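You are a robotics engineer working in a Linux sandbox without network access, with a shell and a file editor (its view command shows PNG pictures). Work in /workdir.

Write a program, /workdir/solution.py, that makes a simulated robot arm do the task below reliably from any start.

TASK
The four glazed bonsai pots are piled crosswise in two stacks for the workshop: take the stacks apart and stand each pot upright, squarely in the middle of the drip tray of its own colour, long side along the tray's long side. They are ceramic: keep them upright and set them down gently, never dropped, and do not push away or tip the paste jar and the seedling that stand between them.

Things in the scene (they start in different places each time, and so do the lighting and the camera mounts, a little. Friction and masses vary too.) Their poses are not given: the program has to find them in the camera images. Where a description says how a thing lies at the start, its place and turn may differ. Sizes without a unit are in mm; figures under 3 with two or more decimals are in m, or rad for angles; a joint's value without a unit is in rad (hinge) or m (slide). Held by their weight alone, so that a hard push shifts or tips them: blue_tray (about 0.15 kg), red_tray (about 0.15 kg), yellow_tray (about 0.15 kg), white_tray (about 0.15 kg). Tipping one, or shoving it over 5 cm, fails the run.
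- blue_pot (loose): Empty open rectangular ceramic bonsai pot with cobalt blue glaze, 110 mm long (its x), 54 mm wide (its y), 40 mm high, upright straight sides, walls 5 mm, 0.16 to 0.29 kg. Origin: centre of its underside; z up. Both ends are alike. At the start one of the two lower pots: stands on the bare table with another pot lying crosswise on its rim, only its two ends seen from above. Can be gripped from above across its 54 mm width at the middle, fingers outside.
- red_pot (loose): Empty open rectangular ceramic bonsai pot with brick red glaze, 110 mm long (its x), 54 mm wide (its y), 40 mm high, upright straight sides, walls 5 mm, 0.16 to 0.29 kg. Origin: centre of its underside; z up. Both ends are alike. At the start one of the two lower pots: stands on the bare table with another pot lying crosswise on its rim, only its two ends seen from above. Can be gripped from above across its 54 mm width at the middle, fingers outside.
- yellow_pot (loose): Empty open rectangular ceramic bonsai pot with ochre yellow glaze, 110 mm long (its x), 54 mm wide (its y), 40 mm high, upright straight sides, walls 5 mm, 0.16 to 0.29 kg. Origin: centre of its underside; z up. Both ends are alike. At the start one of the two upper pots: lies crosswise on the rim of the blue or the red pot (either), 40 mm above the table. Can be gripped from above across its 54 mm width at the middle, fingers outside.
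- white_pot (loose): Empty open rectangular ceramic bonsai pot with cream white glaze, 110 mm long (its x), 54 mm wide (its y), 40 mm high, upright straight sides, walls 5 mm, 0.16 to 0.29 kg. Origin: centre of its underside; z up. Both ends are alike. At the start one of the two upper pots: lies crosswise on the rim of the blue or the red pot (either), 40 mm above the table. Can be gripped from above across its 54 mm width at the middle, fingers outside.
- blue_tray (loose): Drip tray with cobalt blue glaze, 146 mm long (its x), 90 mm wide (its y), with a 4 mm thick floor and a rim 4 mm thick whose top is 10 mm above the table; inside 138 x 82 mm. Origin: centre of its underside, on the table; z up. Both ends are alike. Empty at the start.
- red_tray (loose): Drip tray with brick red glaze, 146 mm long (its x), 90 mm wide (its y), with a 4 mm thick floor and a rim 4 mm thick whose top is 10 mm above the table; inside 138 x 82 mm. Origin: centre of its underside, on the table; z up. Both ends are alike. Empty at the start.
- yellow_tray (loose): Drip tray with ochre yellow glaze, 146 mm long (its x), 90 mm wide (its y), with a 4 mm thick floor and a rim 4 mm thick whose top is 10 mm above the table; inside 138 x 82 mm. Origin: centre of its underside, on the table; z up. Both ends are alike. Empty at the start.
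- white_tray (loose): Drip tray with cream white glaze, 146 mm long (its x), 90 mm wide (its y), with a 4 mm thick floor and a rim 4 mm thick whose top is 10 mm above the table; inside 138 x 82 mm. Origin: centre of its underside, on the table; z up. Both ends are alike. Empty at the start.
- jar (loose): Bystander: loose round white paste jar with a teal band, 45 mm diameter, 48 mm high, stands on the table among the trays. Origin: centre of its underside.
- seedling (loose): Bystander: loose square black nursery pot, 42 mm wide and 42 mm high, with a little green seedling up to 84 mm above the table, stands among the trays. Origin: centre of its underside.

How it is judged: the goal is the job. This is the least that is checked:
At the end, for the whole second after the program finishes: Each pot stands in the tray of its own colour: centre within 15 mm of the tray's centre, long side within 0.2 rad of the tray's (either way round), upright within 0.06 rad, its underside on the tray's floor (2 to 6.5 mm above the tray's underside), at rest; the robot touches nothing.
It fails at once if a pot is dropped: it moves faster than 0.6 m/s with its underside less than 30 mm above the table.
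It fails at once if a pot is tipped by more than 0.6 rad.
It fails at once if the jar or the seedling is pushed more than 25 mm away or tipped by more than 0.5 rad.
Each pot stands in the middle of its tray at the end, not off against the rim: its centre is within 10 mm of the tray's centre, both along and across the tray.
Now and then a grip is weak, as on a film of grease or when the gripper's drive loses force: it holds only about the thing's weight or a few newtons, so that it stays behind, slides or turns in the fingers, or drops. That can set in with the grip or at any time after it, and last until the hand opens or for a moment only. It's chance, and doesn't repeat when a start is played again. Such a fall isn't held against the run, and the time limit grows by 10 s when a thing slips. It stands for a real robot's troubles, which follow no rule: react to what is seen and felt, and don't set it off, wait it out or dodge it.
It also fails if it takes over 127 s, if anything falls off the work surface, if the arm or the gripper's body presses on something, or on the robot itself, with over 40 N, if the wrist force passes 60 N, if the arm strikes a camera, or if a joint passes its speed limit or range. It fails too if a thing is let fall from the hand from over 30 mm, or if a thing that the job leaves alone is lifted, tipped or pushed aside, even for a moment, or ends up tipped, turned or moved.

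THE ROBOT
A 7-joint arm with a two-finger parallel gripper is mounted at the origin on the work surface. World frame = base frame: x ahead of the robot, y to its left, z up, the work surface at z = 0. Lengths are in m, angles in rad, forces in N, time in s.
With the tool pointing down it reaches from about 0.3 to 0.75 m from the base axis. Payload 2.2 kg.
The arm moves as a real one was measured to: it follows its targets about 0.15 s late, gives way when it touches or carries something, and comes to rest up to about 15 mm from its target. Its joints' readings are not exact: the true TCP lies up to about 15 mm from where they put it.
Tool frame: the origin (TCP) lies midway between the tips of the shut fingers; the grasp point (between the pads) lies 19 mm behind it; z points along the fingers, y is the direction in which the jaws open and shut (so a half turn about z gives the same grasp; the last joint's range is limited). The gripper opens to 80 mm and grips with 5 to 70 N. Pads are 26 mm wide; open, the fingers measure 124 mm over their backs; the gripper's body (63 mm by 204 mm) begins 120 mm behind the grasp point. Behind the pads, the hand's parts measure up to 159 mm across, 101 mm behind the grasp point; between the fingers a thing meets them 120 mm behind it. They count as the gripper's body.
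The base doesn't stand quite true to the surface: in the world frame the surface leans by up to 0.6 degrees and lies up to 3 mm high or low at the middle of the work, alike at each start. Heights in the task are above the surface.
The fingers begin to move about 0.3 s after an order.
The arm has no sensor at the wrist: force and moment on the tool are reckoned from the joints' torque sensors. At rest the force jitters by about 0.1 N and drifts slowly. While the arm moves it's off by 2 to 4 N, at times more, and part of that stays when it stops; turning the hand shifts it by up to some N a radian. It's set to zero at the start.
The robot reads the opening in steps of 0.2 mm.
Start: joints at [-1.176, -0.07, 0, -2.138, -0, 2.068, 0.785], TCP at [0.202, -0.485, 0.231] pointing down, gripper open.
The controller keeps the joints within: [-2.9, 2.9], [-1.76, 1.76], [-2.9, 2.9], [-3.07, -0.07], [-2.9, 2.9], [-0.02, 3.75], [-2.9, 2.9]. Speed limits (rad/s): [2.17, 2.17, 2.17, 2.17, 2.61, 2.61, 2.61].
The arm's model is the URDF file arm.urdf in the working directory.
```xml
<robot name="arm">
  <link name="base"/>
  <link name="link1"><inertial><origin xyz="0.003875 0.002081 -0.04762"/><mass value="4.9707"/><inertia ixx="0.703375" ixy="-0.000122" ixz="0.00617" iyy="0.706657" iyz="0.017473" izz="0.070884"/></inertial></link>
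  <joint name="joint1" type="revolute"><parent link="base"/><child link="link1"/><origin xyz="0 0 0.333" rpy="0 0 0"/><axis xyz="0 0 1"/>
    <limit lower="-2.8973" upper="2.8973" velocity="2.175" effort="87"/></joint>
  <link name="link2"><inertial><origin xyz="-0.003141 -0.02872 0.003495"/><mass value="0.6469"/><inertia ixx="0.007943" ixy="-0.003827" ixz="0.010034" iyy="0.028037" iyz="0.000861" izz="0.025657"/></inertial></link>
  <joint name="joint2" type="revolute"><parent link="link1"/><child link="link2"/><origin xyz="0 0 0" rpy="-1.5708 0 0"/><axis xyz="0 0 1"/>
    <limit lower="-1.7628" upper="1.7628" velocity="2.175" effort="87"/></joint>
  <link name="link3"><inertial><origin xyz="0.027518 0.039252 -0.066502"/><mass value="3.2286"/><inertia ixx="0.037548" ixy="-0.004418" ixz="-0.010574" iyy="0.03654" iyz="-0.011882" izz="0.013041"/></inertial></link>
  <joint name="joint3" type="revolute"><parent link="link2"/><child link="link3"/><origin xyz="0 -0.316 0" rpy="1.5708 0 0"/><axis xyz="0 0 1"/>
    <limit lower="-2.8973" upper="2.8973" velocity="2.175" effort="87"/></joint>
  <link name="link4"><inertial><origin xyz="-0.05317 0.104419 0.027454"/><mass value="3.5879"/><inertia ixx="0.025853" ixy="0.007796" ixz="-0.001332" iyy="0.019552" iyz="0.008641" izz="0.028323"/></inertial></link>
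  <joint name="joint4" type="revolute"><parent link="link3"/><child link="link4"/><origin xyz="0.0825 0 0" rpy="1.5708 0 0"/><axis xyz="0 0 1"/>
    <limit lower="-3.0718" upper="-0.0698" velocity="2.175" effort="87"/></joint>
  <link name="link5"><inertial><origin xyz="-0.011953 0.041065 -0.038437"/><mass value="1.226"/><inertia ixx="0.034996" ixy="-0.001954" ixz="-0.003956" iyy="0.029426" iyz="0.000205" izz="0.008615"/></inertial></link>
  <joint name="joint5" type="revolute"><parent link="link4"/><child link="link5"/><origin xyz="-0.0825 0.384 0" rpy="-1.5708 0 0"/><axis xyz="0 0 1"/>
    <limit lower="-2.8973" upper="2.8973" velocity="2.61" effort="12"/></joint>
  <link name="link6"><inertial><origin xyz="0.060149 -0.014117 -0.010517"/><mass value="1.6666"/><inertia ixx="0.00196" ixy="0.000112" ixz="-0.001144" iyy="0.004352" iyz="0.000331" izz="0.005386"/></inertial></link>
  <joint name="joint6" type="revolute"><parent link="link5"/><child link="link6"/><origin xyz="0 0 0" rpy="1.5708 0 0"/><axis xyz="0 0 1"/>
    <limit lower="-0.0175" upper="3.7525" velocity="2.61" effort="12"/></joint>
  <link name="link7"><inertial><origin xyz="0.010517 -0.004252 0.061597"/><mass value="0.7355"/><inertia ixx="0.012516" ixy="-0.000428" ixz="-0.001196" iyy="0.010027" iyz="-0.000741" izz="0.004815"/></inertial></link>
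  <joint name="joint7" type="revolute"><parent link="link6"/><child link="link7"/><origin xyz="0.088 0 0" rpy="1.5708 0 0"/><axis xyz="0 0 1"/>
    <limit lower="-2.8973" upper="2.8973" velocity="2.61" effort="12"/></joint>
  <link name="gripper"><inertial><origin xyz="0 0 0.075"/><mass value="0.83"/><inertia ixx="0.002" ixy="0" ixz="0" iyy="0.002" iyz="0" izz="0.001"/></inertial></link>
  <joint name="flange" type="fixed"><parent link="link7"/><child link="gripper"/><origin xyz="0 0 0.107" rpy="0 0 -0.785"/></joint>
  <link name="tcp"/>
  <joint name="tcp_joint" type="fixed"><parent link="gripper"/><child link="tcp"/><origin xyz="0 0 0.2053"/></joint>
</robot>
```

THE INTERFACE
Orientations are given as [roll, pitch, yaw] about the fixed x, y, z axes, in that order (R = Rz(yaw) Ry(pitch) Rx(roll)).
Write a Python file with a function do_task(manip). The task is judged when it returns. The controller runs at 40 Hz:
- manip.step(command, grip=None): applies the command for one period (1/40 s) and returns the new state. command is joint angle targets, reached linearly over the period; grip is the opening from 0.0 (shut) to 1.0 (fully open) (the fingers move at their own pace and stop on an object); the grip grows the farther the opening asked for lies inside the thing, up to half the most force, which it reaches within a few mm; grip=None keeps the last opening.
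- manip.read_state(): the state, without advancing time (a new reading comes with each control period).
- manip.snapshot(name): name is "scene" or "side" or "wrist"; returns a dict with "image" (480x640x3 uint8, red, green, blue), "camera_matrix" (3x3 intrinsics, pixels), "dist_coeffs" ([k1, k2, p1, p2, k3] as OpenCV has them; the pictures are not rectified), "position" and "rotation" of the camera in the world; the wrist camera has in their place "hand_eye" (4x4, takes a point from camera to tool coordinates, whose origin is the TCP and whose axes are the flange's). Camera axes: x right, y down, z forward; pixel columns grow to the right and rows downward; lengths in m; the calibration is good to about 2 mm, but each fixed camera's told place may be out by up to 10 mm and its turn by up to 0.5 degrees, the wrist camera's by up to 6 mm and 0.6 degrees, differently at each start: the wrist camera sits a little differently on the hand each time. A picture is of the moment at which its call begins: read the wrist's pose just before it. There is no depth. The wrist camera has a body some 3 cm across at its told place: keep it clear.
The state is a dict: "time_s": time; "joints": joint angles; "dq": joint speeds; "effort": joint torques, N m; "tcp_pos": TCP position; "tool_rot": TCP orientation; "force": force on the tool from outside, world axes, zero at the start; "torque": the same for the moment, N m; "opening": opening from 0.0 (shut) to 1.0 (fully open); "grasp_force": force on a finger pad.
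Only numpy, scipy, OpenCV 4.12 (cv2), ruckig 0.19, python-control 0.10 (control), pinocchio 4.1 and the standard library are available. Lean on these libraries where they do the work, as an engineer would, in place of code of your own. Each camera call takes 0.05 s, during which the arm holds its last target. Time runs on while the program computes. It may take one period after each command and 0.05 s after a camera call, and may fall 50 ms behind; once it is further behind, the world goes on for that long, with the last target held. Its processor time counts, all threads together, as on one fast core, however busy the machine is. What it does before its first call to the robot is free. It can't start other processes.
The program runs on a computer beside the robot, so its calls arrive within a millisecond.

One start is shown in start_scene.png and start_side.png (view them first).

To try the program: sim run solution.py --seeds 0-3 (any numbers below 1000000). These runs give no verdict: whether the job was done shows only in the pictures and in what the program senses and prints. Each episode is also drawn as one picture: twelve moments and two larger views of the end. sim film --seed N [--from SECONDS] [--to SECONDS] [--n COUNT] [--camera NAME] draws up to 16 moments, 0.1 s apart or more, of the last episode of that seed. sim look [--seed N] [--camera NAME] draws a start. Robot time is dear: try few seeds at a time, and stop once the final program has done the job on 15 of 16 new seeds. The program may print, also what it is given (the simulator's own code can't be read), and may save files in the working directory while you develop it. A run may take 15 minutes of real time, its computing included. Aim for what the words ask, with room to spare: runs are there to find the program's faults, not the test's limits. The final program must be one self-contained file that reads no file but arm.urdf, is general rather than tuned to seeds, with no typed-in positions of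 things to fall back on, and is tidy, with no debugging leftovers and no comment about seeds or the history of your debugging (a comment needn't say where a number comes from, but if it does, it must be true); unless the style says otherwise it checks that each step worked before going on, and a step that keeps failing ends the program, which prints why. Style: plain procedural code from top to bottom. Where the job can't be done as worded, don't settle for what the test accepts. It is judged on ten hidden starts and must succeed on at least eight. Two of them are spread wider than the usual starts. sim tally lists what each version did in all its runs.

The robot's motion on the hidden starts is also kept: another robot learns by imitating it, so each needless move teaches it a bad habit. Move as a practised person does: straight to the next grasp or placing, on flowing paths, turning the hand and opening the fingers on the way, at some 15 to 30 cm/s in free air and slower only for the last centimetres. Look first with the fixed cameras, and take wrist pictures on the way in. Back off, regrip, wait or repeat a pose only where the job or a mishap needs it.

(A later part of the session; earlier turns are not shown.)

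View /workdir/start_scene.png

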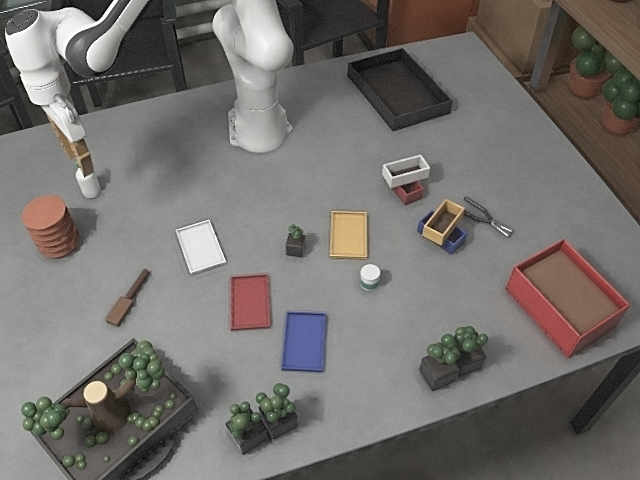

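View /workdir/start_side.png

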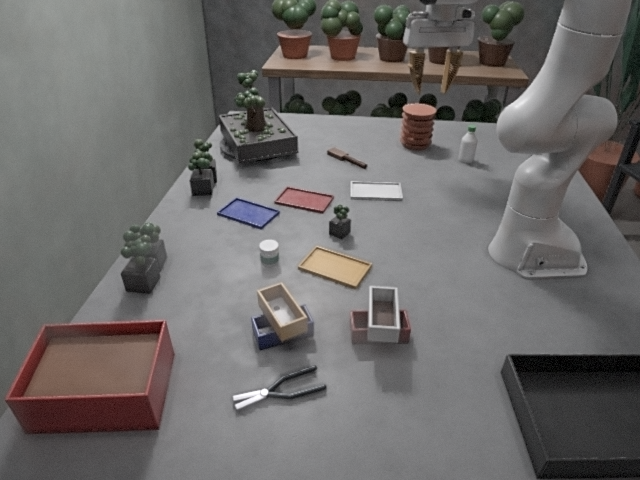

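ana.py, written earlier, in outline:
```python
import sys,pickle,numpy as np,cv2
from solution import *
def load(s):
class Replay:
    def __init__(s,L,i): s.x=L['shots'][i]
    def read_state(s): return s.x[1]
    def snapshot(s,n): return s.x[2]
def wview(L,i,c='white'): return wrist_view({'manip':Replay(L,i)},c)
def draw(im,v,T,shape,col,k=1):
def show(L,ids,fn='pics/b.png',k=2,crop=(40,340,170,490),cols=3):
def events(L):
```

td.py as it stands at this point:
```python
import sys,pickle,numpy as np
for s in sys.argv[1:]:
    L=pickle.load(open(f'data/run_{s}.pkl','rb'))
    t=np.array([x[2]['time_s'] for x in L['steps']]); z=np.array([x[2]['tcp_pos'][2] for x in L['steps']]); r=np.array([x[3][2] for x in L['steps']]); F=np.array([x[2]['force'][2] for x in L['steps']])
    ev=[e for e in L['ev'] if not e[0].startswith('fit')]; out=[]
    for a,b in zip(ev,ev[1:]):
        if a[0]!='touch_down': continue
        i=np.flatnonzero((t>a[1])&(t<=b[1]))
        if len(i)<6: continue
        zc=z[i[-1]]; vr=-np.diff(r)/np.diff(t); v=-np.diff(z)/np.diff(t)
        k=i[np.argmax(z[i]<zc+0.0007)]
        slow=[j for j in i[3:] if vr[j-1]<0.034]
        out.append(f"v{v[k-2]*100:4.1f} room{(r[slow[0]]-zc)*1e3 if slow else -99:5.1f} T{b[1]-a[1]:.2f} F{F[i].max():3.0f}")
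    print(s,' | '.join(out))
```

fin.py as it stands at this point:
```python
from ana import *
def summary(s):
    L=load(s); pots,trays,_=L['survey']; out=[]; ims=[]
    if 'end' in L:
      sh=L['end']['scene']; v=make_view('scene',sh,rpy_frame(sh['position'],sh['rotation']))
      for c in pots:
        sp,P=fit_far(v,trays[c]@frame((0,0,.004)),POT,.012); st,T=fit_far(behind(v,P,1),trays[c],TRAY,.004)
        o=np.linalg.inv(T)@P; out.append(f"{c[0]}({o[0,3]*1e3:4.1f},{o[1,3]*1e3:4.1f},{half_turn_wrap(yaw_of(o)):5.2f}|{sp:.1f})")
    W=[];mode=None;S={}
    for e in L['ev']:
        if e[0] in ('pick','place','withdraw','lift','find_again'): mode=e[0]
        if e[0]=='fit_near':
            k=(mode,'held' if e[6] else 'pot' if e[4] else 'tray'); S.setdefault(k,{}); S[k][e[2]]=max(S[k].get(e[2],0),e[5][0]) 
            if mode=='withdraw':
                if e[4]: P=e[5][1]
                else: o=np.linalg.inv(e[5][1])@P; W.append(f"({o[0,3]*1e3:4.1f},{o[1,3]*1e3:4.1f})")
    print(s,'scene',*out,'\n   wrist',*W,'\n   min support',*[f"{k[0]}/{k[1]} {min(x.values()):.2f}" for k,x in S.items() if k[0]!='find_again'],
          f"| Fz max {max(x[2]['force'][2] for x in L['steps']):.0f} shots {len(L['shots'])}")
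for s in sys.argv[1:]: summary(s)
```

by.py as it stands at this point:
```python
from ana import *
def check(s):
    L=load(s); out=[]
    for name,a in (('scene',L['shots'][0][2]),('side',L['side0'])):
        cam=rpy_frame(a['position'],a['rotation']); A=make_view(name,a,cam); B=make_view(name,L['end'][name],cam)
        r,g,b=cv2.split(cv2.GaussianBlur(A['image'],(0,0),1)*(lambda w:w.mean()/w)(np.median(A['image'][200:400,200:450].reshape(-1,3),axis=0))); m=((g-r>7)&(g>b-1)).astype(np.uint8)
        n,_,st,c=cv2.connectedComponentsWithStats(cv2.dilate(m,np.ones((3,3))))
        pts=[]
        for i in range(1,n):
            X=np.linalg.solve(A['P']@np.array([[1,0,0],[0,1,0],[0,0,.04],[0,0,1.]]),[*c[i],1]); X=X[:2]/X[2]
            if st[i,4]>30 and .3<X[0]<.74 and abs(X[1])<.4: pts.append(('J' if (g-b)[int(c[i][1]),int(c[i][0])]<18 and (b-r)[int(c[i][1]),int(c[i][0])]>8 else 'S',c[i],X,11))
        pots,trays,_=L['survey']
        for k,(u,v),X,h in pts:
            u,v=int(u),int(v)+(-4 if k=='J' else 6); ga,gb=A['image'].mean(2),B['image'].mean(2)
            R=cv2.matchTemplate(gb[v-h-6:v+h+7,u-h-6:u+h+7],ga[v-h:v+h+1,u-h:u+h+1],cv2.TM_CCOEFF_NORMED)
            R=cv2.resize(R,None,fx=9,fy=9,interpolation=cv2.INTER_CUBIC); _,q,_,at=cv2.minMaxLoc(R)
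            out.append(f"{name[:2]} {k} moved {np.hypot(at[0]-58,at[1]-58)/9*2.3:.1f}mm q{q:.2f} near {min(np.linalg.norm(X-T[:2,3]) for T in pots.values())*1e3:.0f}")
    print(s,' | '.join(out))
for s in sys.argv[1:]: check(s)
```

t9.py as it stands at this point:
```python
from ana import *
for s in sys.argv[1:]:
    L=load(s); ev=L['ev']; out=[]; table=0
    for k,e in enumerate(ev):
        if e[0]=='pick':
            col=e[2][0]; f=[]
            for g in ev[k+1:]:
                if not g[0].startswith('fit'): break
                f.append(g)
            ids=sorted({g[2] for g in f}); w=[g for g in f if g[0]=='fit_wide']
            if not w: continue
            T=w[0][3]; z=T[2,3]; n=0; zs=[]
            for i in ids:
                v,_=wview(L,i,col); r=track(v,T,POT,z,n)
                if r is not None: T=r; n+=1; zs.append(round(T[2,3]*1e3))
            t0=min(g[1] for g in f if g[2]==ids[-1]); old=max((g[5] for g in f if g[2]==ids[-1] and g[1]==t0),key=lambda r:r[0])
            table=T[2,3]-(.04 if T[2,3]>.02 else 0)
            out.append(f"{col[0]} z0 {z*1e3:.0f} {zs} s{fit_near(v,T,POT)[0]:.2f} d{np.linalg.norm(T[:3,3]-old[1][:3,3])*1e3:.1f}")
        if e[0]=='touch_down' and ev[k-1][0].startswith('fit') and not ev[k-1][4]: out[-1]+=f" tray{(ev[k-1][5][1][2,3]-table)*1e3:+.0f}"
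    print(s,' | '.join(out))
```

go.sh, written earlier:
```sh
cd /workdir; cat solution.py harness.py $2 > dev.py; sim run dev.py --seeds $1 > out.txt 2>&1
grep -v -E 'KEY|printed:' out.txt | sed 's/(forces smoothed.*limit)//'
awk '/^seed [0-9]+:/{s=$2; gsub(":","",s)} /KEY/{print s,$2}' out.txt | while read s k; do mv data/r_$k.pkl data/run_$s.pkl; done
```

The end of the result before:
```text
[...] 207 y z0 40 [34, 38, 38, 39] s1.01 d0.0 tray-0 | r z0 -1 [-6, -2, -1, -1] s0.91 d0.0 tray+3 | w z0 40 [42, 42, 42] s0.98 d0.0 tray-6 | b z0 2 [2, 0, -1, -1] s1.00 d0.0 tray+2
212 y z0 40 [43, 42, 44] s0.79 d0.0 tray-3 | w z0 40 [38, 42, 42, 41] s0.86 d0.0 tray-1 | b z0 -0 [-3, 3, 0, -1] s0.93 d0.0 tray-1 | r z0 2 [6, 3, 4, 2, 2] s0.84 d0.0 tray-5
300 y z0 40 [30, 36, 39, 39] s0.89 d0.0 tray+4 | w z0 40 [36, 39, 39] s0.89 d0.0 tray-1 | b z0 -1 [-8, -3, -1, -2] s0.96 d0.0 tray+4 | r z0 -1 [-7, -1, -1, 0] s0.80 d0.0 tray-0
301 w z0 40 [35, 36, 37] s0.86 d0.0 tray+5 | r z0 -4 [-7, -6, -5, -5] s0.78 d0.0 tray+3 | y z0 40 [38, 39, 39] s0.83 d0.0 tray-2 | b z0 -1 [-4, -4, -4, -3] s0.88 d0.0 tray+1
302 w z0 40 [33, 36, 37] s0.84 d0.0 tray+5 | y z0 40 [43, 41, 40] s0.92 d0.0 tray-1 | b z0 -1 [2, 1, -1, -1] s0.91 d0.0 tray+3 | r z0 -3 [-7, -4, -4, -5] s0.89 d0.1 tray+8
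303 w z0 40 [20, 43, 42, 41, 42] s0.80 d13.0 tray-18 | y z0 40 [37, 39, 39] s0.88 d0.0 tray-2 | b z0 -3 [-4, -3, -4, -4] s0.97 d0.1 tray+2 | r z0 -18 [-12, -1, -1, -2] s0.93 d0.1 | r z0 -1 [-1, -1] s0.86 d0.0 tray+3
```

```bash
cd /workdir && cat > t10.py <<'E'
from ana import *
res={}
for s in sys.argv[1:]:
    L=load(s); ev=L['ev']
    for k,e in enumerate(ev):
        if e[0]=='pick':
            col=e[2][0]; f=[]
            for g in ev[k+1:]:
                if not g[0].startswith('fit'): break
                f.append(g)
            ids=sorted({g[2] for g in f}); w=[g for g in f if g[0]=='fit_wide']
            if not w: continue
            V=[wview(L,i,col)[0] for i in ids]
            def run(z):
                T=w[0][3].copy(); T[2,3]=z; n=0
                for v in V:
                    r=track(v,T,POT,z,n)
                    if r is not None: T=r; n+=1
                return T
            R=run(w[0][3][2,3])
            for d in (-18,-15,-12,12,15,18): res.setdefault(d,[]).append(np.linalg.norm(run(R[2,3]+d/1e3)[:3,3]-R[:3,3])*1e3)
for d,r in res.items(): print(d,len(r),np.sort(r)[-8:])
E
python t10.py 100 101 102 103 200 201 202 203 204 205 206 207 212 300 301 302 303
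```

```text
-18 72 [ 0.7  1.1  1.4  1.4  1.6  1.8  3.6 23.2]
-15 72 [ 0.2  0.2  0.2  0.2  0.2  0.6  0.6 23.2]
-12 72 [0.2 0.2 0.2 0.3 0.3 0.3 0.4 0.6]
12 72 [0.2 0.2 0.2 0.3 0.4 0.4 0.6 3.2]
15 72 [0.1 0.1 0.1 0.2 0.2 0.3 0.7 3.3]
18 72 [1.1 1.1 1.1 1.2 1.5 1.5 3.3 9.4]
```

```bash
cd /workdir && md5sum solution.py; awk 'length>120' solution.py; bash go.sh 303; python td.py 303; python fin.py 303 | tail -2
```

```text
2a637a7cef8ff8b1ade5e0cb4303e4f4  solution.py
seed 303: ran (33.62 s, 0.82 s of it while the program computed)
  peaks : {'wrist_N': 6.81, 'joint_speed': 0.81}
    red pot: it slipped in the fingers while being lifted
    all four pots stand in their trays
seed 303 drawn, picture: /workdir/pics/film_67_303.png
1 run
303 v 2.9 room 10.9 T0.97 F  6 | v 3.3 room  7.7 T0.83 F 12 | v 3.8 room 12.7 T0.90 F 15 | v 1.4 room -0.3 T0.27 F  4 | v 3.6 room 11.4 T1.02 F 10
   wrist ( 3.5,-0.4) (-5.9,-0.5) (-1.4, 0.9) ( 1.1,-1.3) 
   min support pick/pot 0.71 lift/held 0.78 place/held 0.56 place/tray 0.00 withdraw/pot 0.56 withdraw/tray 0.85 | Fz max 15 shots 48
```

```bash
cd /workdir && python ana.py 303 | awk "/^pick .*red/,0" | head -50; python - <<'E'
from ana import *
L=load(303)
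ev=[e for e in L['ev'] if e[0]=='lift' and e[2]==['red']]; t0=ev[0][1]
for x in L['steps']:
    s=x[2]
    if t0-.3<s['time_s']<t0+1.0: print(round(s['time_s'],3),s['tcp_pos']*1e3,round(x[3][2]*1e3,1),s['force'],round(s['grasp_force'],1),round(s['opening']*80,1))
E
```

```text
pick 23.18 ['red']
   23.63 #33 pot  0.78 [ 698.1 -205.5   -0.9] -0.487 tcp [ 546.7 -224.3  129.2]
      (wide, from [ 699.2 -205.8    0.7] )
   23.93 #34 pot  0.79 [ 697.6 -208.6    0.3] -0.489 tcp [ 627.8 -216.3  126.6]
      (wide, from [ 698.1 -205.5   -0.9] )
   24.23 #35 pot  0.91 [ 695.1 -210.5   -1.1] -0.494 tcp [ 691.8 -211.5  127.2]
   24.53 #36 pot  0.92 [ 693.7 -209.1   -2.7] -0.491 tcp [ 691.6 -209.3   89.1]
lift 25.43 ['red']
   25.83 #37 held 0.85 [-0.5  3.2 13.9] [-0.  -0.7]
touch_down 25.83 []
open_hand 26.11 []
find_again 26.58 ['red']
   26.58 #38 pot  0.84 [ 690.1 -212.2   -0.3] -0.499 tcp [ 692.1 -209.7   10.2]
pick 26.58 ['red']
   26.66 #39 pot  0.84 [ 690.1 -212.2   -0.2] -0.498 tcp [ 692.1 -209.7   10.2]
      (wide, from [ 690.1 -212.2   -0.3] )
   26.96 #40 pot  0.84 [ 690.  -212.1   -0.3] -0.498 tcp [ 691.  -211.9    9.9]
      (wide, from [ 690.1 -212.2   -0.2] )
lift 27.61 ['red']
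   27.98 #41 held 0.86 [-0.3  3.2  9.8] [-0.  -0.7]
place 27.98 ['red']
   28.68 #42 held 0.85 [-0.2  3.1  9.6] [-0.  -0.6]
   28.68 #42 tray 0.71 [707.   15.9  -7. ] 0.307 tcp [ 695.3 -133.2  139.1]
      (wide, from [710.4  15.8  -0. ] )
   28.98 #43 held 0.80 [-0.2  3.2  9.4] [-0.  -0.6]
   28.98 #43 tray 0.83 [711.8  13.6   2.1] 0.306 tcp [700.6 -55.1 139.1]
      (wide, from [707.   15.9  -7. ] )
   29.28 #44 held 0.71 [0.2 3.2 9.3] [ 0. -1.]
   29.28 #44 tray 0.92 [715.4  15.3   3.7] 0.298 tcp [705.3  11.7 141.3]
   29.58 #45 held 0.70 [0.1 3.2 9.2] [ 0.  -0.9]
   29.58 #45 tray 1.01 [715.1  15.8   2.1] 0.296 tcp [713.1  17.  112.1]
touch_down 29.71 []
   29.98 #46 held 0.64 [0.3 3.2 8.9] [ 0. -1.]
   29.98 #46 tray 1.02 [713.6  17.8   2.6] 0.300 tcp [715.   17.1  40.3]
open_hand 30.73 []
withdraw 31.21 ['red']
   31.66 #47 pot  0.63 [715.1  16.9   6.6] 0.295 tcp [717.1  21.4  50.3]
   31.66 #47 tray 0.95 [713.7  17.9   2.6] 0.296 tcp [717.1  21.4  50.3]
25.158 [ 692.  -209.6    9.3] 9.3 [-0.2  1.   4.5] 0.0 74.0
25.183 [ 692.  -209.7    9.3] 9.3 [-0.   1.3  5.2] 0.0 73.3
25.208 [ 692.  -209.7    9.3] 9.3 [0.2 0.8 4.7] 0.0 71.9
25.233 [ 692.  -209.7    9.3] 9.3 [-0.3  1.2  4.7] 0.0 70.0
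25.258 [ 692.  -209.7    9.3] 9.3 [-0.   1.7  5.1] 0.6 67.8
25.283 [ 692.  -209.6    9.3] 9.3 [-0.1  1.   4.9] 0.0 65.5
25.308 [ 692.  -209.6    9.3] 9.3 [1.2 1.4 4.6] 0.3 63.2
25.333 [ 692.  -209.6    9.3] 9.3 [0.7 1.9 4.4] 0.3 60.8
25.358 [ 692.  -209.6    9.3] 9.3 [0.5 1.4 4.6] 0.1 58.3
25.383 [ 692.  -209.6    9.3] 9.3 [0.5 1.7 4.7] 0.1 56.0
25.408 [ 692.  -209.6    9.3] 9.3 [-0.1  1.3  4.4] 2.5 53.5
25.433 [ 692.  -209.6    9.3] 9.3 [0.4 1.7 3.9] 35.1 51.9
25.458 [ 692.  -209.6    9.3] 9.3 [0.5 1.4 4.3] 35.0 51.9
25.483 [ 692.  -209.6    9.3] 9.4 [0.3 1.8 4.2] 35.0 51.9
25.508 [ 692.  -209.6    9.3] 9.7 [0.2 1.8 4.3] 35.0 51.9
25.533 [ 692.  -209.6    9.3] 10.2 [0.5 1.8 4.1] 35.0 51.9
25.558 [ 692.  -209.6    9.3] 11.0 [0.4 1.8 4.4] 35.0 51.9
25.583 [ 692.  -209.6    9.4] 12.1 [0.8 1.8 3.3] 35.0 51.9
25.608 [ 692.1 -209.7    9.5] 13.8 [0.2 2.  2.3] 35.0 51.9
25.633 [ 692.2 -209.7    9.7] 15.9 [0.1 1.9 2. ] 19.5 52.7
25.658 [ 692.3 -209.7   10.2] 15.9 [0.8 1.4 1.8] 16.0 52.9
25.683 [ 692.6 -209.8   11.2] 15.9 [0.1 1.4 1.4] 14.9 52.9
25.708 [ 692.7 -209.8   12.6] 15.9 [-0.2  2.   1.7] 14.6 52.9
25.733 [ 693.  -209.9   13.7] 15.9 [-0.2  2.8  3.9] 14.4 52.9
25.758 [ 693.3 -210.    14.5] 15.9 [-0.3  2.9  3.1] 14.4 52.7
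25.783 [ 693.3 -210.1   14.5] 15.9 [0.7 2.3 3.3] 14.4 52.7
25.808 [ 693.1 -210.    14.2] 15.9 [0.5 2.5 3.6] 14.4 52.7
25.833 [ 692.9 -209.9   14. ] 15.9 [-0.4  2.5  3. ] 14.4 52.7
25.908 [ 692.6 -209.8   13.5] 13.6 [-0.2  3.   3.4] 14.4 52.9
25.933 [ 692.5 -209.8   13.5] 13.2 [0.  3.1 3.4] 14.4 52.9
25.958 [ 692.5 -209.8   13.5] 12.5 [0.1 2.8 3.2] 14.4 52.9
25.983 [ 692.5 -209.8   13.5] 11.8 [0.  3.1 3.2] 14.4 52.9
26.008 [ 692.5 -209.8   13.4] 11.0 [-0.2  2.9  4.3] 14.4 52.9
26.033 [ 692.4 -209.8   13.2] 10.3 [0.3 3.1 4.4] 14.4 52.9
26.058 [ 692.3 -209.7   12.9] 9.5 [0.5 3.7 4.4] 14.4 52.9
26.083 [ 692.2 -209.7   12.5] 8.8 [-1.   3.3  4.2] 14.4 52.9
26.108 [ 692.2 -209.7   12. ] 8.0 [-0.9  3.3  4.4] 14.4 52.9
26.133 [ 692.2 -209.7   11.6] 8.0 [-0.3  3.3  4.4] 14.4 52.9
26.158 [ 692.2 -209.7   11.1] 8.0 [-0.8  3.8  3.9] 14.4 52.9
26.183 [ 692.2 -209.7   10.5] 8.0 [-0.7  4.   3.7] 14.4 52.9
26.208 [ 692.1 -209.7   10.3] 8.0 [-0.7  3.2  2. ] 14.4 52.9
26.233 [ 692.1 -209.7   10.2] 8.0 [-0.9  3.1  0.9] 14.4 52.9
26.258 [ 692.1 -209.7   10.2] 8.0 [-0.1  2.9  1.6] 14.4 52.9
26.283 [ 692.1 -209.7   10.2] 8.0 [-0.3  3.   2.5] 14.4 52.9
26.308 [ 692.1 -209.7   10.2] 8.0 [-0.5  3.   1.9] 14.4 52.9
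26.333 [ 692.1 -209.7   10.2] 8.0 [-0.3  3.1  2.3] 14.4 52.9
26.358 [ 692.1 -209.7   10.2] 8.0 [-0.7  2.9  1.7] 14.4 52.9
26.383 [ 692.1 -209.7   10.2] 8.0 [-0.2  2.9  2. ] 14.4 52.9
26.408 [ 692.1 -209.7   10.2] 8.0 [-0.3  2.7  2. ] 14.4 52.9
```

```bash
cd /workdir && bash go.sh 400-403 | grep -v drawn; S="400 401 402 403"; python td.py $S; python fin.py $S | grep -v scene; python by.py $S
```

```text
seed 400: ran (34.28 s, 1.01 s of it while the program computed)
  peaks : {'wrist_N': 6.01, 'joint_speed': 0.5}
    all four pots stand in their trays
seed 401: ran (29.42 s, 1.04 s of it while the program computed)
  peaks : {'wrist_N': 8.03, 'joint_speed': 0.64}
    all four pots stand in their trays
seed 402: ran (29.46 s, 0.81 s of it while the program computed)
  peaks : {'wrist_N': 9.25, 'joint_speed': 0.8}
    all four pots stand in their trays
seed 403: ran (30.41 s, 0.83 s of it while the program computed)
  peaks : {'wrist_N': 8.44, 'joint_speed': 0.66}
    all four pots stand in their trays
4 run
400 v 3.5 room 10.9 T0.98 F  5 | v 3.9 room  8.2 T0.83 F 10 | v 3.8 room 12.2 T0.95 F 11 | v 3.3 room  7.5 T0.85 F  9
401 v 3.9 room 10.4 T1.00 F  5 | v 3.7 room  8.4 T0.80 F  8 | v 2.7 room 11.9 T1.05 F  4 | v 3.7 room 13.0 T0.95 F 15
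402 v 3.8 room 11.5 T0.90 F 13 | v 3.8 room 12.3 T0.97 F 17 | v 3.7 room 11.8 T0.93 F  9 | v 3.6 room 14.1 T1.05 F  5
403 v 3.7 room 11.9 T0.95 F 14 | v 3.5 room 13.3 T0.95 F  4 | v 3.8 room 12.1 T0.95 F 14 | v 3.7 room 12.2 T0.93 F  7
   wrist ( 3.0, 1.1) (-2.6,-0.1) (-4.0, 2.5) ( 2.3, 0.0) 
   min support pick/pot 0.00 lift/held 0.67 place/held 0.60 place/tray 0.79 withdraw/pot 0.55 withdraw/tray 0.86 | Fz max 11 shots 45
   wrist ( 1.1,-0.2) (-0.7,-0.5) ( 1.4,-0.5) ( 2.2,-1.1) 
   min support pick/pot 0.00 lift/held 0.75 place/held 0.70 place/tray 0.71 withdraw/pot 0.70 withdraw/tray 0.76 | Fz max 15 shots 44
   wrist ( 2.1,-1.1) ( 4.2,-0.3) ( 1.4,-1.7) (-4.0,-0.8) 
   min support pick/pot 0.74 lift/held 0.79 place/held 0.75 place/tray 0.69 withdraw/pot 0.59 withdraw/tray 0.74 | Fz max 17 shots 43
   wrist (-2.4,-0.8) ( 3.3, 0.5) ( 1.8,-1.1) ( 1.5,-2.3) 
   min support pick/pot 0.86 lift/held 0.78 place/held 0.67 place/tray 0.00 withdraw/pot 0.62 withdraw/tray 0.80 | Fz max 14 shots 45
400 sc S moved 0.3mm q0.99 near 432 | sc S moved 0.0mm q0.99 near 164 | si S moved 3.2mm q0.55 near 86 | si J moved 0.3mm q0.99 near 472
401 sc S moved 0.3mm q1.00 near 103 | sc J moved 0.3mm q1.00 near 151 | si S moved 14.6mm q0.49 near 142 | si J moved 0.3mm q1.00 near 152
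402 sc S moved 0.0mm q0.99 near 135 | sc S moved 0.7mm q0.92 near 124 | si S moved 0.4mm q0.99 near 131 | si J moved 1.1mm q0.88 near 169
403 sc J moved 0.0mm q1.00 near 168 | sc S moved 0.0mm q0.99 near 218 | si S moved 0.0mm q1.00 near 272 | si S moved 1.5mm q0.66 near 102
```

```bash
cd /workdir && bash go.sh 404-407 | grep -v drawn; S="404 405 406 407"; python td.py $S; python fin.py $S | grep -v scene; python by.py $S
```

```text
seed 404: ran (29.73 s, 1.13 s of it while the program computed)
  peaks : {'wrist_N': 8.55, 'joint_speed': 0.68}
    all four pots stand in their trays
seed 405: ran (30.41 s, 0.98 s of it while the program computed)
  peaks : {'wrist_N': 9.54, 'joint_speed': 0.81}
    all four pots stand in their trays
seed 406: ran (28.97 s, 1.04 s of it while the program computed)
  peaks : {'wrist_N': 8.22, 'joint_speed': 0.68}
    all four pots stand in their trays
seed 407: ran (31.42 s, 0.97 s of it while the program computed)
  peaks : {'wrist_N': 7.18, 'joint_speed': 0.59}
    all four pots stand in their trays
4 run
404 v 3.8 room 11.9 T0.92 F 13 | v 3.8 room 11.1 T0.90 F  8 | v 4.0 room 12.5 T0.95 F  6 | v 3.8 room 12.5 T0.95 F 10
405 v 3.3 room  8.4 T0.85 F  8 | v 3.8 room 11.7 T0.92 F 13 | v 3.1 room  8.6 T0.85 F 17 | v 3.8 room 10.5 T0.88 F  4
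406 v 3.7 room 10.7 T0.90 F  6 | v 3.9 room 10.5 T0.90 F  4 | v 3.5 room 10.7 T0.98 F 11 | v 2.6 room 11.0 T0.93 F  5
407 v 2.7 room 13.0 T0.95 F  7 | v 3.8 room 13.6 T0.92 F  4 | v 2.2 room 12.8 T0.98 F  5 | v 3.9 room 13.3 T0.97 F 12
   wrist (-2.5, 0.7) ( 1.7,-0.0) (-1.9, 2.8) (-3.3,-0.3) 
   min support pick/pot 0.74 lift/held 0.80 place/held 0.64 place/tray 0.00 withdraw/pot 0.64 withdraw/tray 0.79 | Fz max 13 shots 44
   wrist (-0.6,-1.1) (-0.4,-1.2) ( 0.7,-0.1) ( 0.7,-2.0) ( 1.6,-2.4) 
   min support pick/pot 0.49 lift/held 0.71 place/held 0.52 place/tray 0.02 withdraw/pot 0.39 withdraw/tray 0.59 | Fz max 17 shots 45
   wrist ( 0.1, 1.1) ( 2.2,-0.8) (-2.2, 0.6) (-1.2,-0.7) 
   min support pick/pot 0.55 lift/held 0.74 place/held 0.63 place/tray 0.52 withdraw/pot 0.56 withdraw/tray 0.78 | Fz max 11 shots 43
   wrist ( 5.3,-0.8) (-2.8, 0.4) (-1.0,-2.3) ( 1.9,-0.5) 
   min support pick/pot 0.47 lift/held 0.75 place/held 0.59 place/tray 0.00 withdraw/pot 0.59 withdraw/tray 0.84 | Fz max 12 shots 46
404 sc J moved 0.3mm q0.97 near 143 | sc S moved 0.3mm q0.98 near 109 | si S moved 0.3mm q0.99 near 98 | si J moved 1.5mm q0.95 near 111
405 sc S moved 0.4mm q0.89 near 304 | sc S moved 0.3mm q0.97 near 131 | si S moved 0.3mm q0.98 near 333 | si J moved 0.0mm q1.00 near 167
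406 sc J moved 0.3mm q0.98 near 260 | sc S moved 0.3mm q0.92 near 195 | si S moved 20.6mm q0.53 near 144 | si J moved 0.4mm q1.00 near 208
407 sc S moved 0.0mm q0.98 near 121 | sc J moved 0.0mm q1.00 near 292 | si S moved 0.8mm q0.48 near 155 | si J moved 0.4mm q1.00 near 344
```

```bash
cd /workdir && bash go.sh 408-411 | grep -v drawn; S="408 409 410 411"; python td.py $S; python fin.py $S | grep -v scene; python by.py $S; python t9.py 405 406 407 $S
```

```text
seed 408: ran (31.89 s, 0.94 s of it while the program computed)
  peaks : {'wrist_N': 7.3, 'joint_speed': 0.75}
    all four pots stand in their trays
seed 409: ran (30.29 s, 0.99 s of it while the program computed)
  peaks : {'wrist_N': 6.51, 'joint_speed': 0.78}
    all four pots stand in their trays
seed 410: ran (31.99 s, 0.92 s of it while the program computed)
  peaks : {'wrist_N': 8.14, 'joint_speed': 0.75}
    all four pots stand in their trays
seed 411: ran (34.77 s, 0.87 s of it while the program computed)
  peaks : {'wrist_N': 9.28, 'joint_speed': 0.71}
    all four pots stand in their trays
4 run
408 v 3.8 room 11.2 T0.97 F  8 | v 4.0 room 11.6 T0.93 F 12 | v 3.6 room  9.5 T0.97 F  6 | v 3.8 room 13.7 T1.03 F 12
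409 v 3.7 room 13.5 T1.00 F 11 | v 3.6 room 14.6 T1.05 F 10 | v 3.7 room 12.9 T1.03 F  7 | v 3.1 room 10.9 T0.92 F  6
410 v 3.6 room 13.7 T1.03 F  5 | v 3.8 room 13.2 T0.95 F  9 | v 3.6 room  9.6 T0.90 F 11 | v 3.4 room 14.2 T0.97 F  5
411 v 3.6 room 13.2 T0.97 F 10 | v 3.5 room  9.8 T0.85 F  6 | v 3.5 room 11.3 T0.93 F 16 | v 3.8 room  9.2 T0.90 F  8
   wrist (-2.5, 1.7) ( 2.6,-0.5) ( 1.0,-1.0) (-0.9, 0.5) 
   min support pick/pot 0.77 lift/held 0.71 place/held 0.59 place/tray 0.00 withdraw/pot 0.61 withdraw/tray 0.90 | Fz max 12 shots 43
   wrist ( 4.8,-0.5) ( 3.4,-0.7) ( 0.9,-3.3) ( 2.7,-2.8) 
   min support pick/pot 0.77 lift/held 0.80 place/held 0.69 place/tray 0.00 withdraw/pot 0.63 withdraw/tray 0.77 | Fz max 11 shots 43
   wrist ( 3.2, 0.3) ( 4.6,-2.4) (-2.5, 0.9) (-2.7,-1.0) 
   min support pick/pot 0.70 lift/held 0.84 place/held 0.77 place/tray 0.71 withdraw/pot 0.57 withdraw/tray 0.71 | Fz max 11 shots 45
   wrist (-0.6,-1.6) (-1.1, 0.2) ( 0.7,-1.0) ( 0.2, 0.3) 
   min support pick/pot 0.62 lift/held 0.78 place/held 0.65 place/tray 0.61 withdraw/pot 0.65 withdraw/tray 0.80 | Fz max 16 shots 43
408 sc J moved 0.0mm q1.00 near 156 | sc S moved 0.0mm q0.99 near 318 | si S moved 0.0mm q0.99 near 392 | si S moved 0.4mm q0.99 near 105
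409 sc S moved 0.6mm q0.98 near 161 | sc S moved 0.0mm q0.99 near 129 | si S moved 0.6mm q0.87 near 124 | si J moved 0.3mm q1.00 near 227
410 sc S moved 0.3mm q0.98 near 327 | sc S moved 0.0mm q0.99 near 122 | si S moved 0.0mm q0.99 near 124 | si J moved 0.9mm q0.98 near 393
411 sc S moved 17.8mm q0.48 near 618 | sc S moved 5.0mm q0.60 near 439 | sc S moved 16.0mm q0.71 near 602 | sc S moved 0.3mm q0.96 near 346 | sc J moved 0.6mm q0.97 near 139 | sc S moved 1.6mm q0.69 near 503 | si S moved 0.8mm q0.83 near 150
405 w z0 40 [35, 39, 40, 39] s0.72 d0.0 tray-3 | y z0 40 [41, 42] s0.72 d0.0 tray-2 | b z0 -2 [0, -6, -2, -3] s0.84 d0.0 tray-0 | r z0 1 [-2, -3, 1, 1] s0.80 d0.0 tray-1
406 w z0 40 [32, 32, 34] s0.77 d0.0 tray+4 | b z0 -6 [-16, -6, -4, -5] s0.90 d0.0 tray+3 | y z0 40 [55, 38, 36] s0.85 d0.0 tray-1 | r z0 -4 [-4, -5, -5, -6] s0.84 d0.1 tray+1
407 y z0 40 [11, 42, 43, 43] s0.92 d0.0 tray+1 | w z0 40 [39, 43, 43] s0.94 d0.0 tray+3 | r z0 3 [3, 1, 1, 1] s0.88 d0.0 tray-2 | b z0 3 [-3, -2, 1, 1] s0.95 d0.1 tray+2
408 w z0 40 [40, 40, 41] s0.92 d0.0 tray+0 | r z0 -0 [-7, -4, -2, -2] s0.89 d0.0 tray+6 | y z0 40 [35, 40, 41] s1.03 d0.0 tray-1 | b z0 -0 [-2, -1, -1, -1] s0.97 d0.0 tray+2
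409 y z0 40 [33, 36, 38] s1.01 d0.0 tray+3 | w z0 40 [40, 45, 42] s0.94 d0.0 tray+2 | b z0 2 [-1, 4, 4, 4] s0.97 d0.1 tray-8 | r z0 -2 [-5, -2, -1, -1] s0.87 d0.0 tray-1
410 w z0 40 [30, 35, 38, 39] s0.97 d0.0 tray+3 | y z0 40 [13, 39, 39, 39] s1.02 d0.0 tray+1 | b z0 -0 [1, 0, -2, -2] s1.06 d0.0 tray-3 | r z0 -0 [1, 2, -2, -3] s0.93 d0.1 tray+1
411 y z0 40 [43, 46, 46] s0.91 d0.0 tray-6 | r z0 6 [3, 6, 5, 4] s0.89 d0.0 tray+1 | w z0 40 [43, 46, 46] s0.89 d0.0 tray-5 | b z0 5 [2, 3, 5, 4] s0.89 d0.0 tray-1
```

```bash
cd /workdir && sim run solution.py --seeds 412-415 2>&1 | tee out2.txt; python - <<'E'
import cv2,glob,numpy as np,re
def last(s): return cv2.imread(max(glob.glob(f'pics/film_*_{s}.png'),key=lambda p:int(p.split('_')[1])))
ims=[]
for s in range(400,412):
    f=last(s); a=f[675:,600:].copy()[100:450,20:480]; a=cv2.resize(a,None,fx=1.05,fy=1.05)
    cv2.putText(a,str(s),(5,25),0,.8,(0,0,255),2); ims.append(a)
cv2.imwrite('pics/ends.png',np.vstack([np.hstack(ims[i:i+4]) for i in range(0,12,4)]))
ims=[]
for s in range(412,416):
    f=last(s); ims.append(np.hstack([cv2.resize(f[:225,:300],(600,450)),cv2.resize(f[450:675,900:],(600,450)),f[675:1125,600:]]))
cv2.imwrite('pics/ends2.png',np.vstack(ims))
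E
```

View /workdir/pics/ends.png

View /workdir/pics/ends2.png

```text
seed 412: ran (32.52 s, 0.9 s of it while the program computed)
  peaks (forces smoothed over 0.04 s; joint_speed as a share of its limit): {'wrist_N': 8.82, 'joint_speed': 0.58}
  printed:
    all four pots stand in their trays
seed 413: ran (29.74 s, 0.87 s of it while the program computed)
  peaks (forces smoothed over 0.04 s; joint_speed as a share of its limit): {'wrist_N': 6.86, 'joint_speed': 0.63}
  printed:
    all four pots stand in their trays
seed 414: ran (31.92 s, 0.82 s of it while the program computed)
  peaks (forces smoothed over 0.04 s; joint_speed as a share of its limit): {'wrist_N': 7.89, 'joint_speed': 0.72}
  printed:
    all four pots stand in their trays
seed 415: ran (30.0 s, 0.75 s of it while the program computed)
  peaks (forces smoothed over 0.04 s; joint_speed as a share of its limit): {'wrist_N': 8.84, 'joint_speed': 0.72}
  printed:
    all four pots stand in their trays
seed 412 drawn, picture: /workdir/pics/film_83_412.png
seed 413 drawn, picture: /workdir/pics/film_83_413.png
seed 414 drawn, picture: /workdir/pics/film_83_414.png
seed 415 drawn, picture: /workdir/pics/film_83_415.png
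4 run
```

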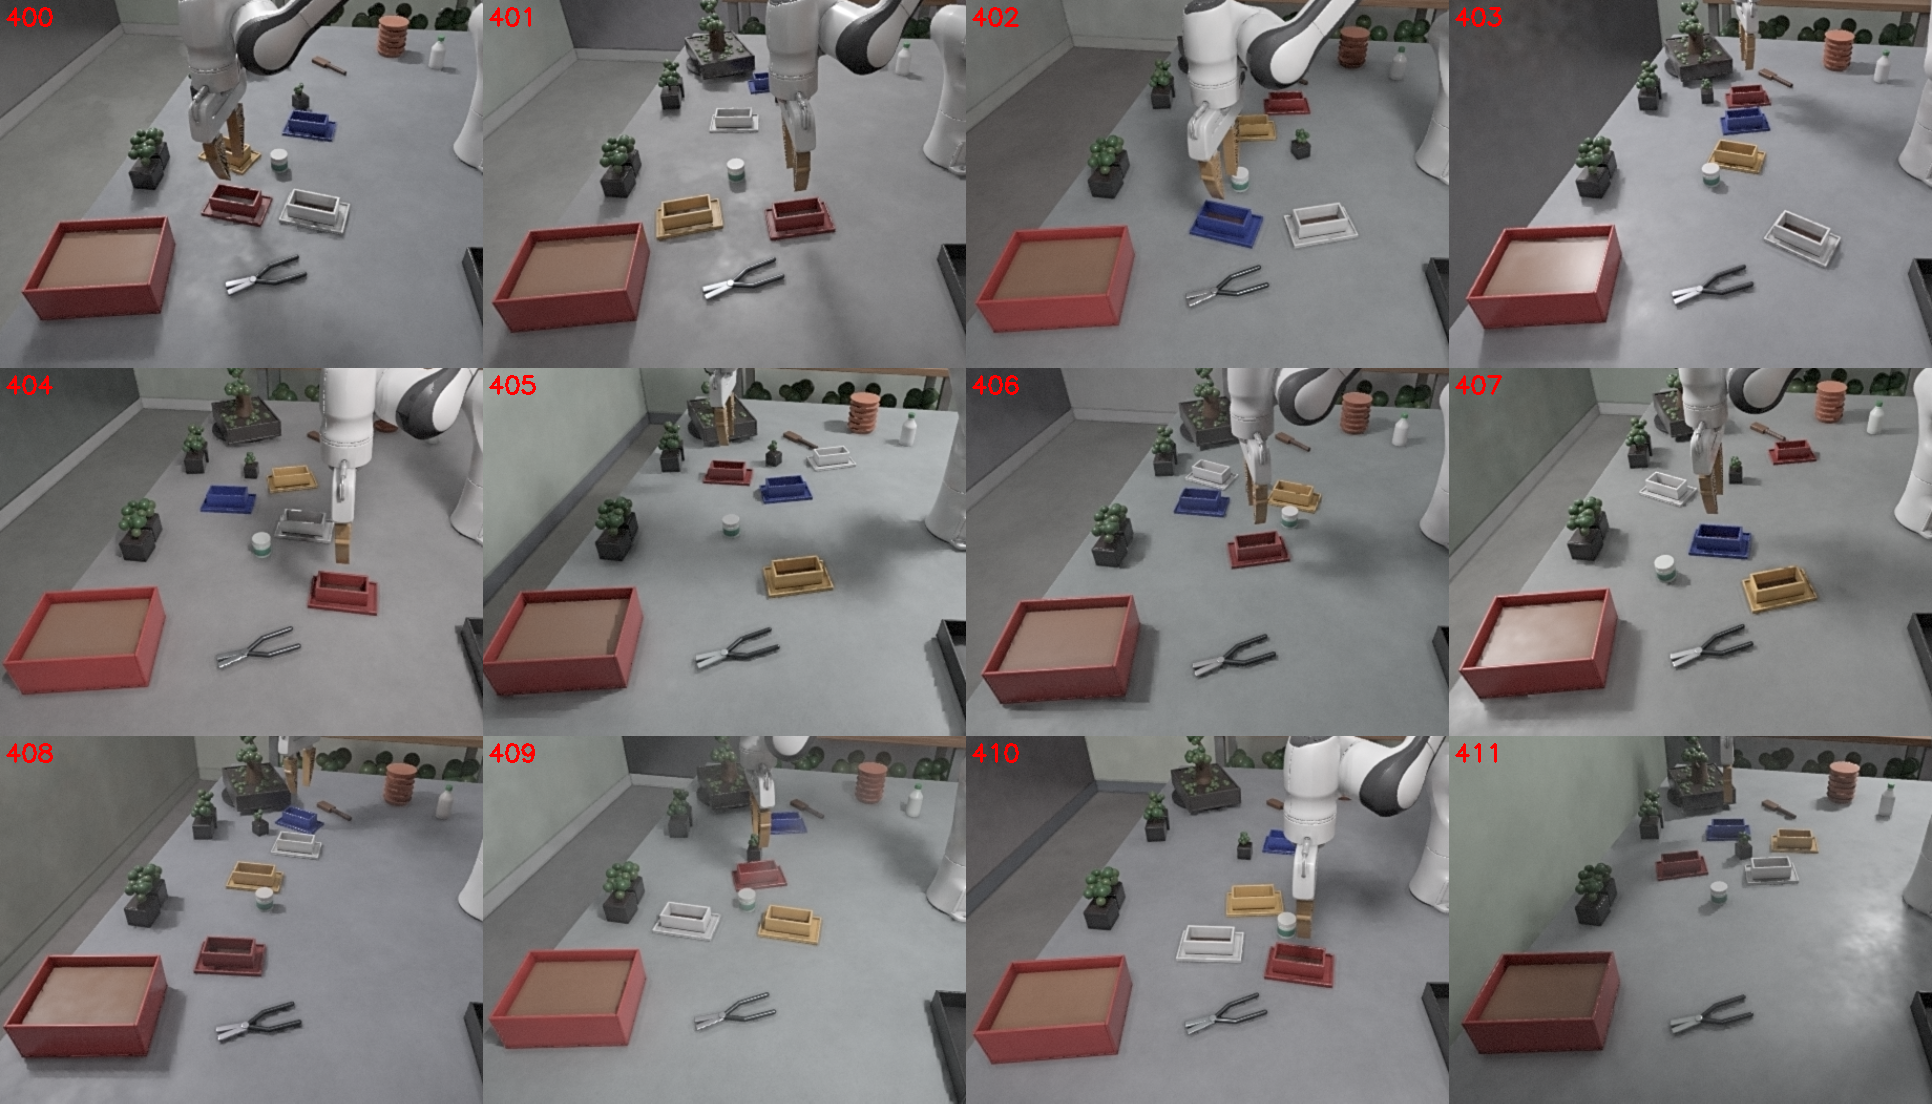

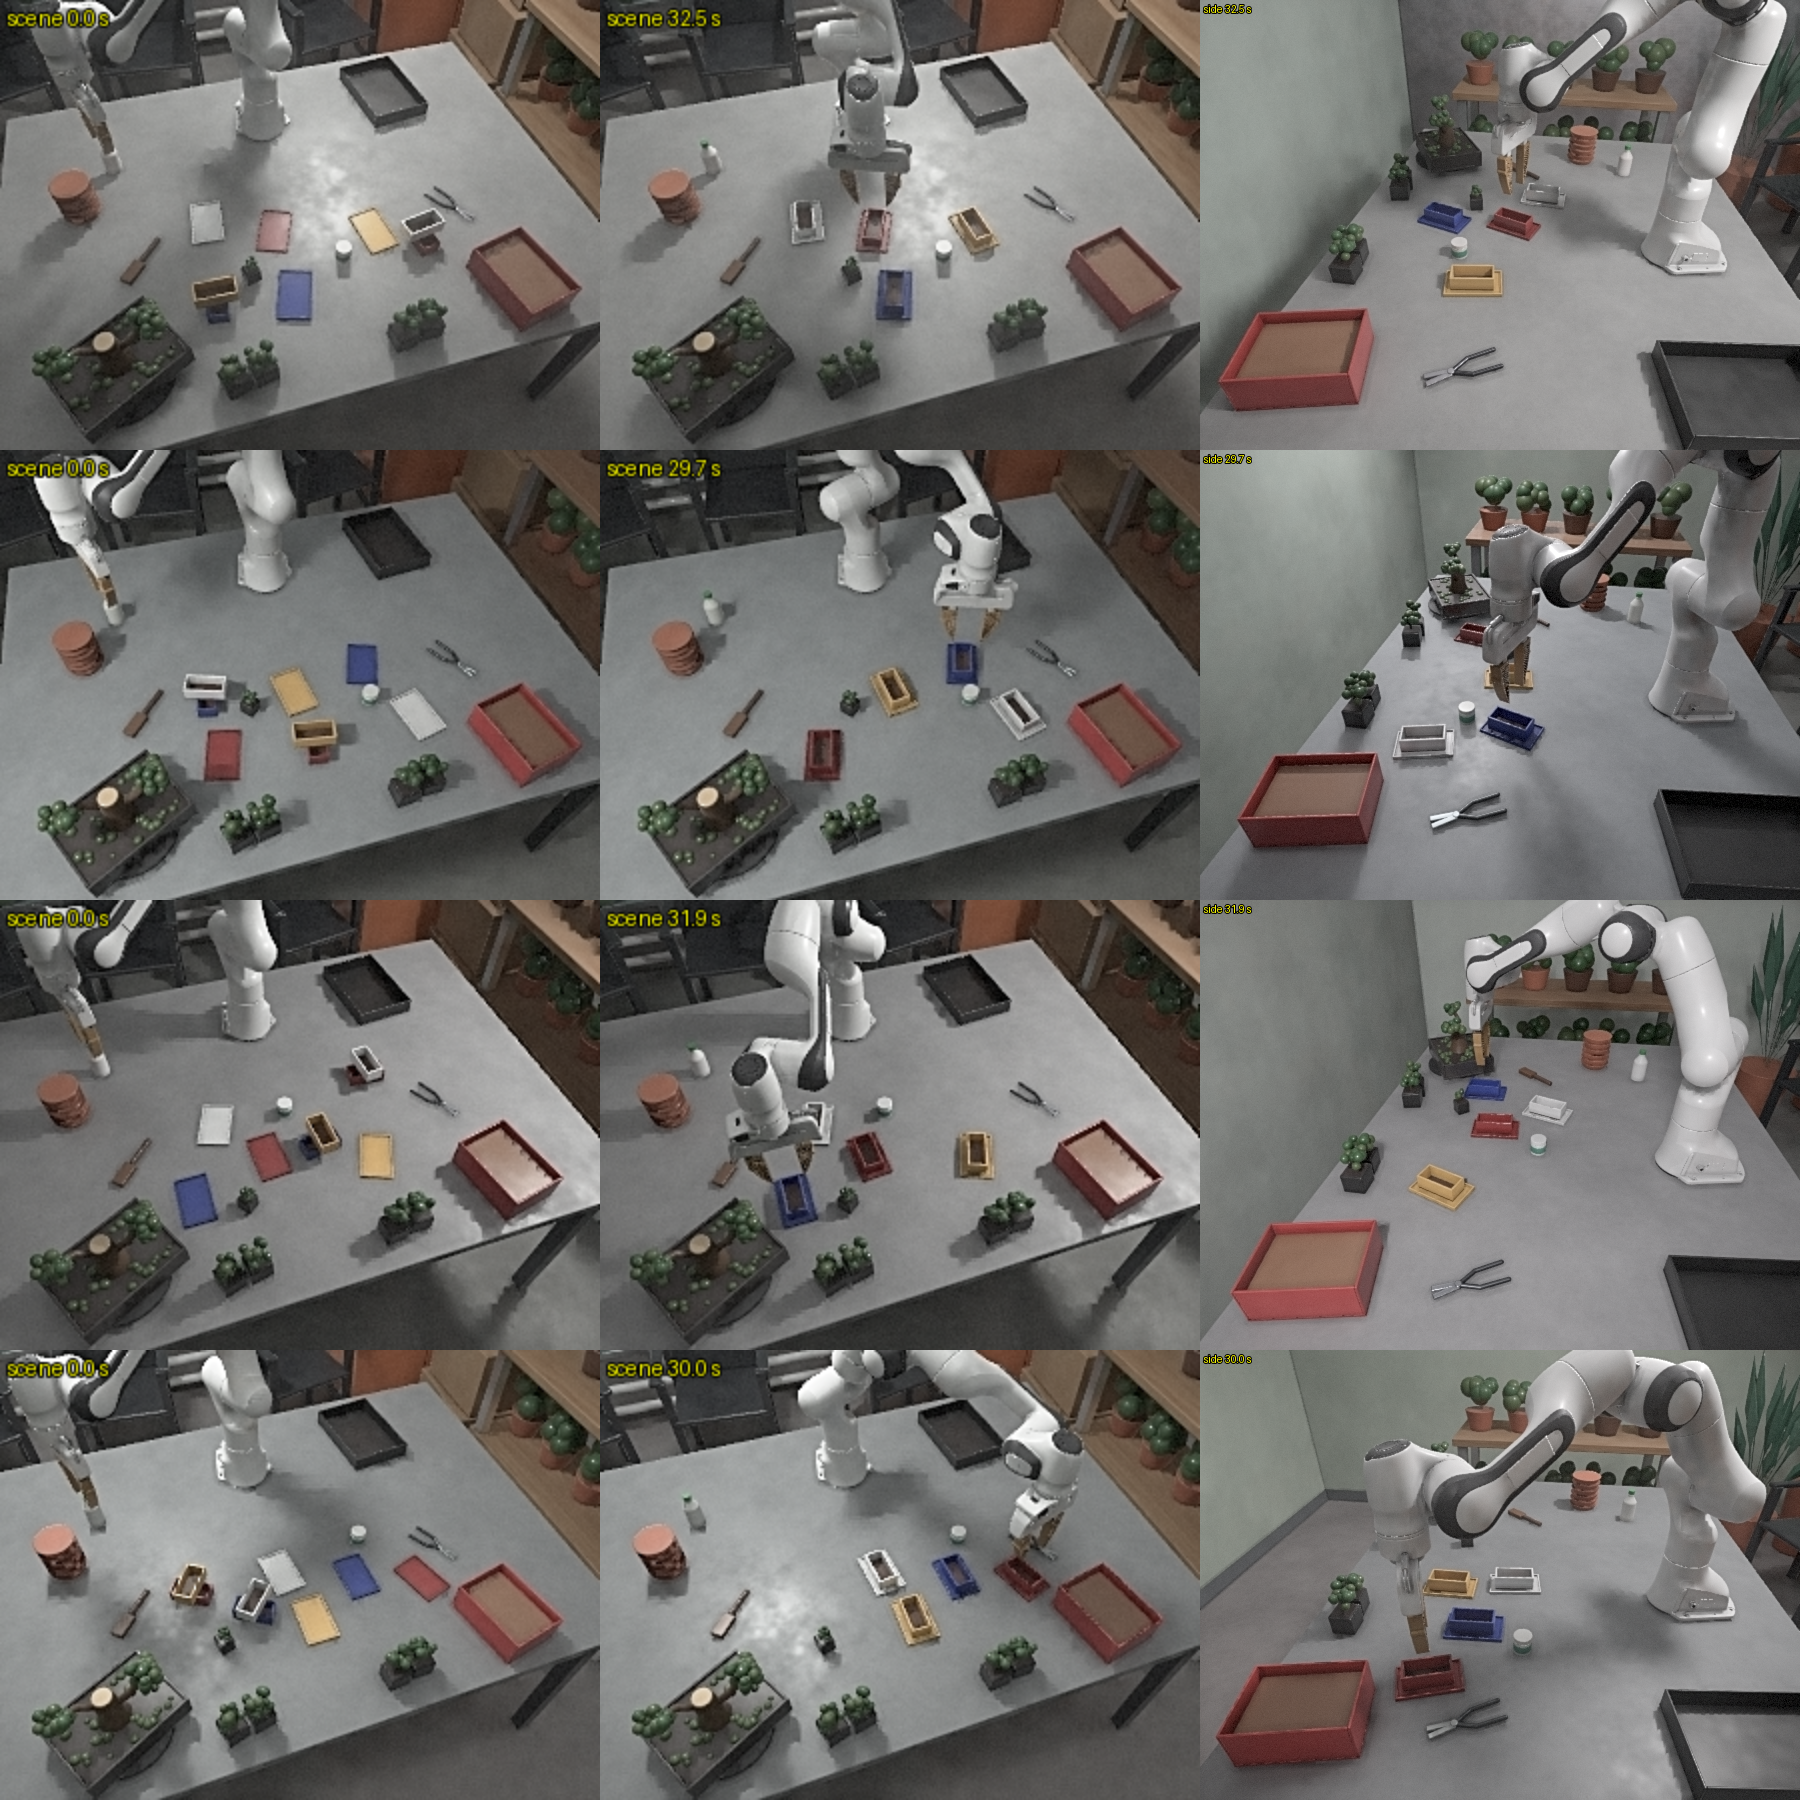

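```bash
cd /workdir && mkdir -p dev_files && for f in *.py out.txt out2.txt go.sh data; do [ $f != solution.py ] && mv $f dev_files/; done; rm -rf __pycache__; md5sum solution.py; ls; sim tally | tail -60
```

```text
2a637a7cef8ff8b1ade5e0cb4303e4f4  solution.py
arm.urdf
dev_files
pics
solution.py
start_scene.png
start_side.png
versions 1-5: 30 runs
version 6, dev.py: 3 runs, on seeds 3-5; peak wrist force 8 N, highest fall 0 mm, largest shift of a thing to be left alone 0 mm
version 7, dev.py: 1 runs, on seeds 11; peak wrist force 9 N, highest fall 94 mm, largest shift of a thing to be left alone 0 mm
version 8, dev.py: 2 runs, on seeds 6-7; peak wrist force 7 N, highest fall 7 mm, largest shift of a thing to be left alone 0 mm
version 9, dev.py: 2 runs, on seeds 8,20; peak wrist force 9 N, highest fall 87 mm, largest shift of a thing to be left alone 0 mm
version 10, dev.py: 1 runs, on seeds 8; peak wrist force 8 N, highest fall 0 mm, largest shift of a thing to be left alone 0 mm
version 11, dev.py: 4 runs, on seeds 100-103; peak wrist force 9 N, highest fall 0 mm, largest shift of a thing to be left alone 0 mm
version 12, dev.py: 1 runs, on seeds 12; peak wrist force 10 N, highest fall 0 mm, largest shift of a thing to be left alone 0 mm
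version 13, dev.py: 9 runs, on seeds 200-207,212; peak wrist force 31 N, highest fall 0 mm, largest shift of a thing to be left alone 0 mm
version 14, solution.py: 8 runs, on seeds 208-215; peak wrist force 32 N, highest fall 0 mm, largest shift of a thing to be left alone 0 mm
version 15, dev.py: 5 runs, on seeds 212,300-303; peak wrist force 11 N, highest fall 1 mm, largest shift of a thing to be left alone 0 mm
version 16, dev.py: 13 runs, on seeds 303,400-411; peak wrist force 10 N, highest fall 0 mm, largest shift of a thing to be left alone 0 mm
version 17, solution.py as it stands: 4 runs, on seeds 412-415; peak wrist force 9 N, highest fall 0 mm, largest shift of a thing to be left alone 0 mm
```

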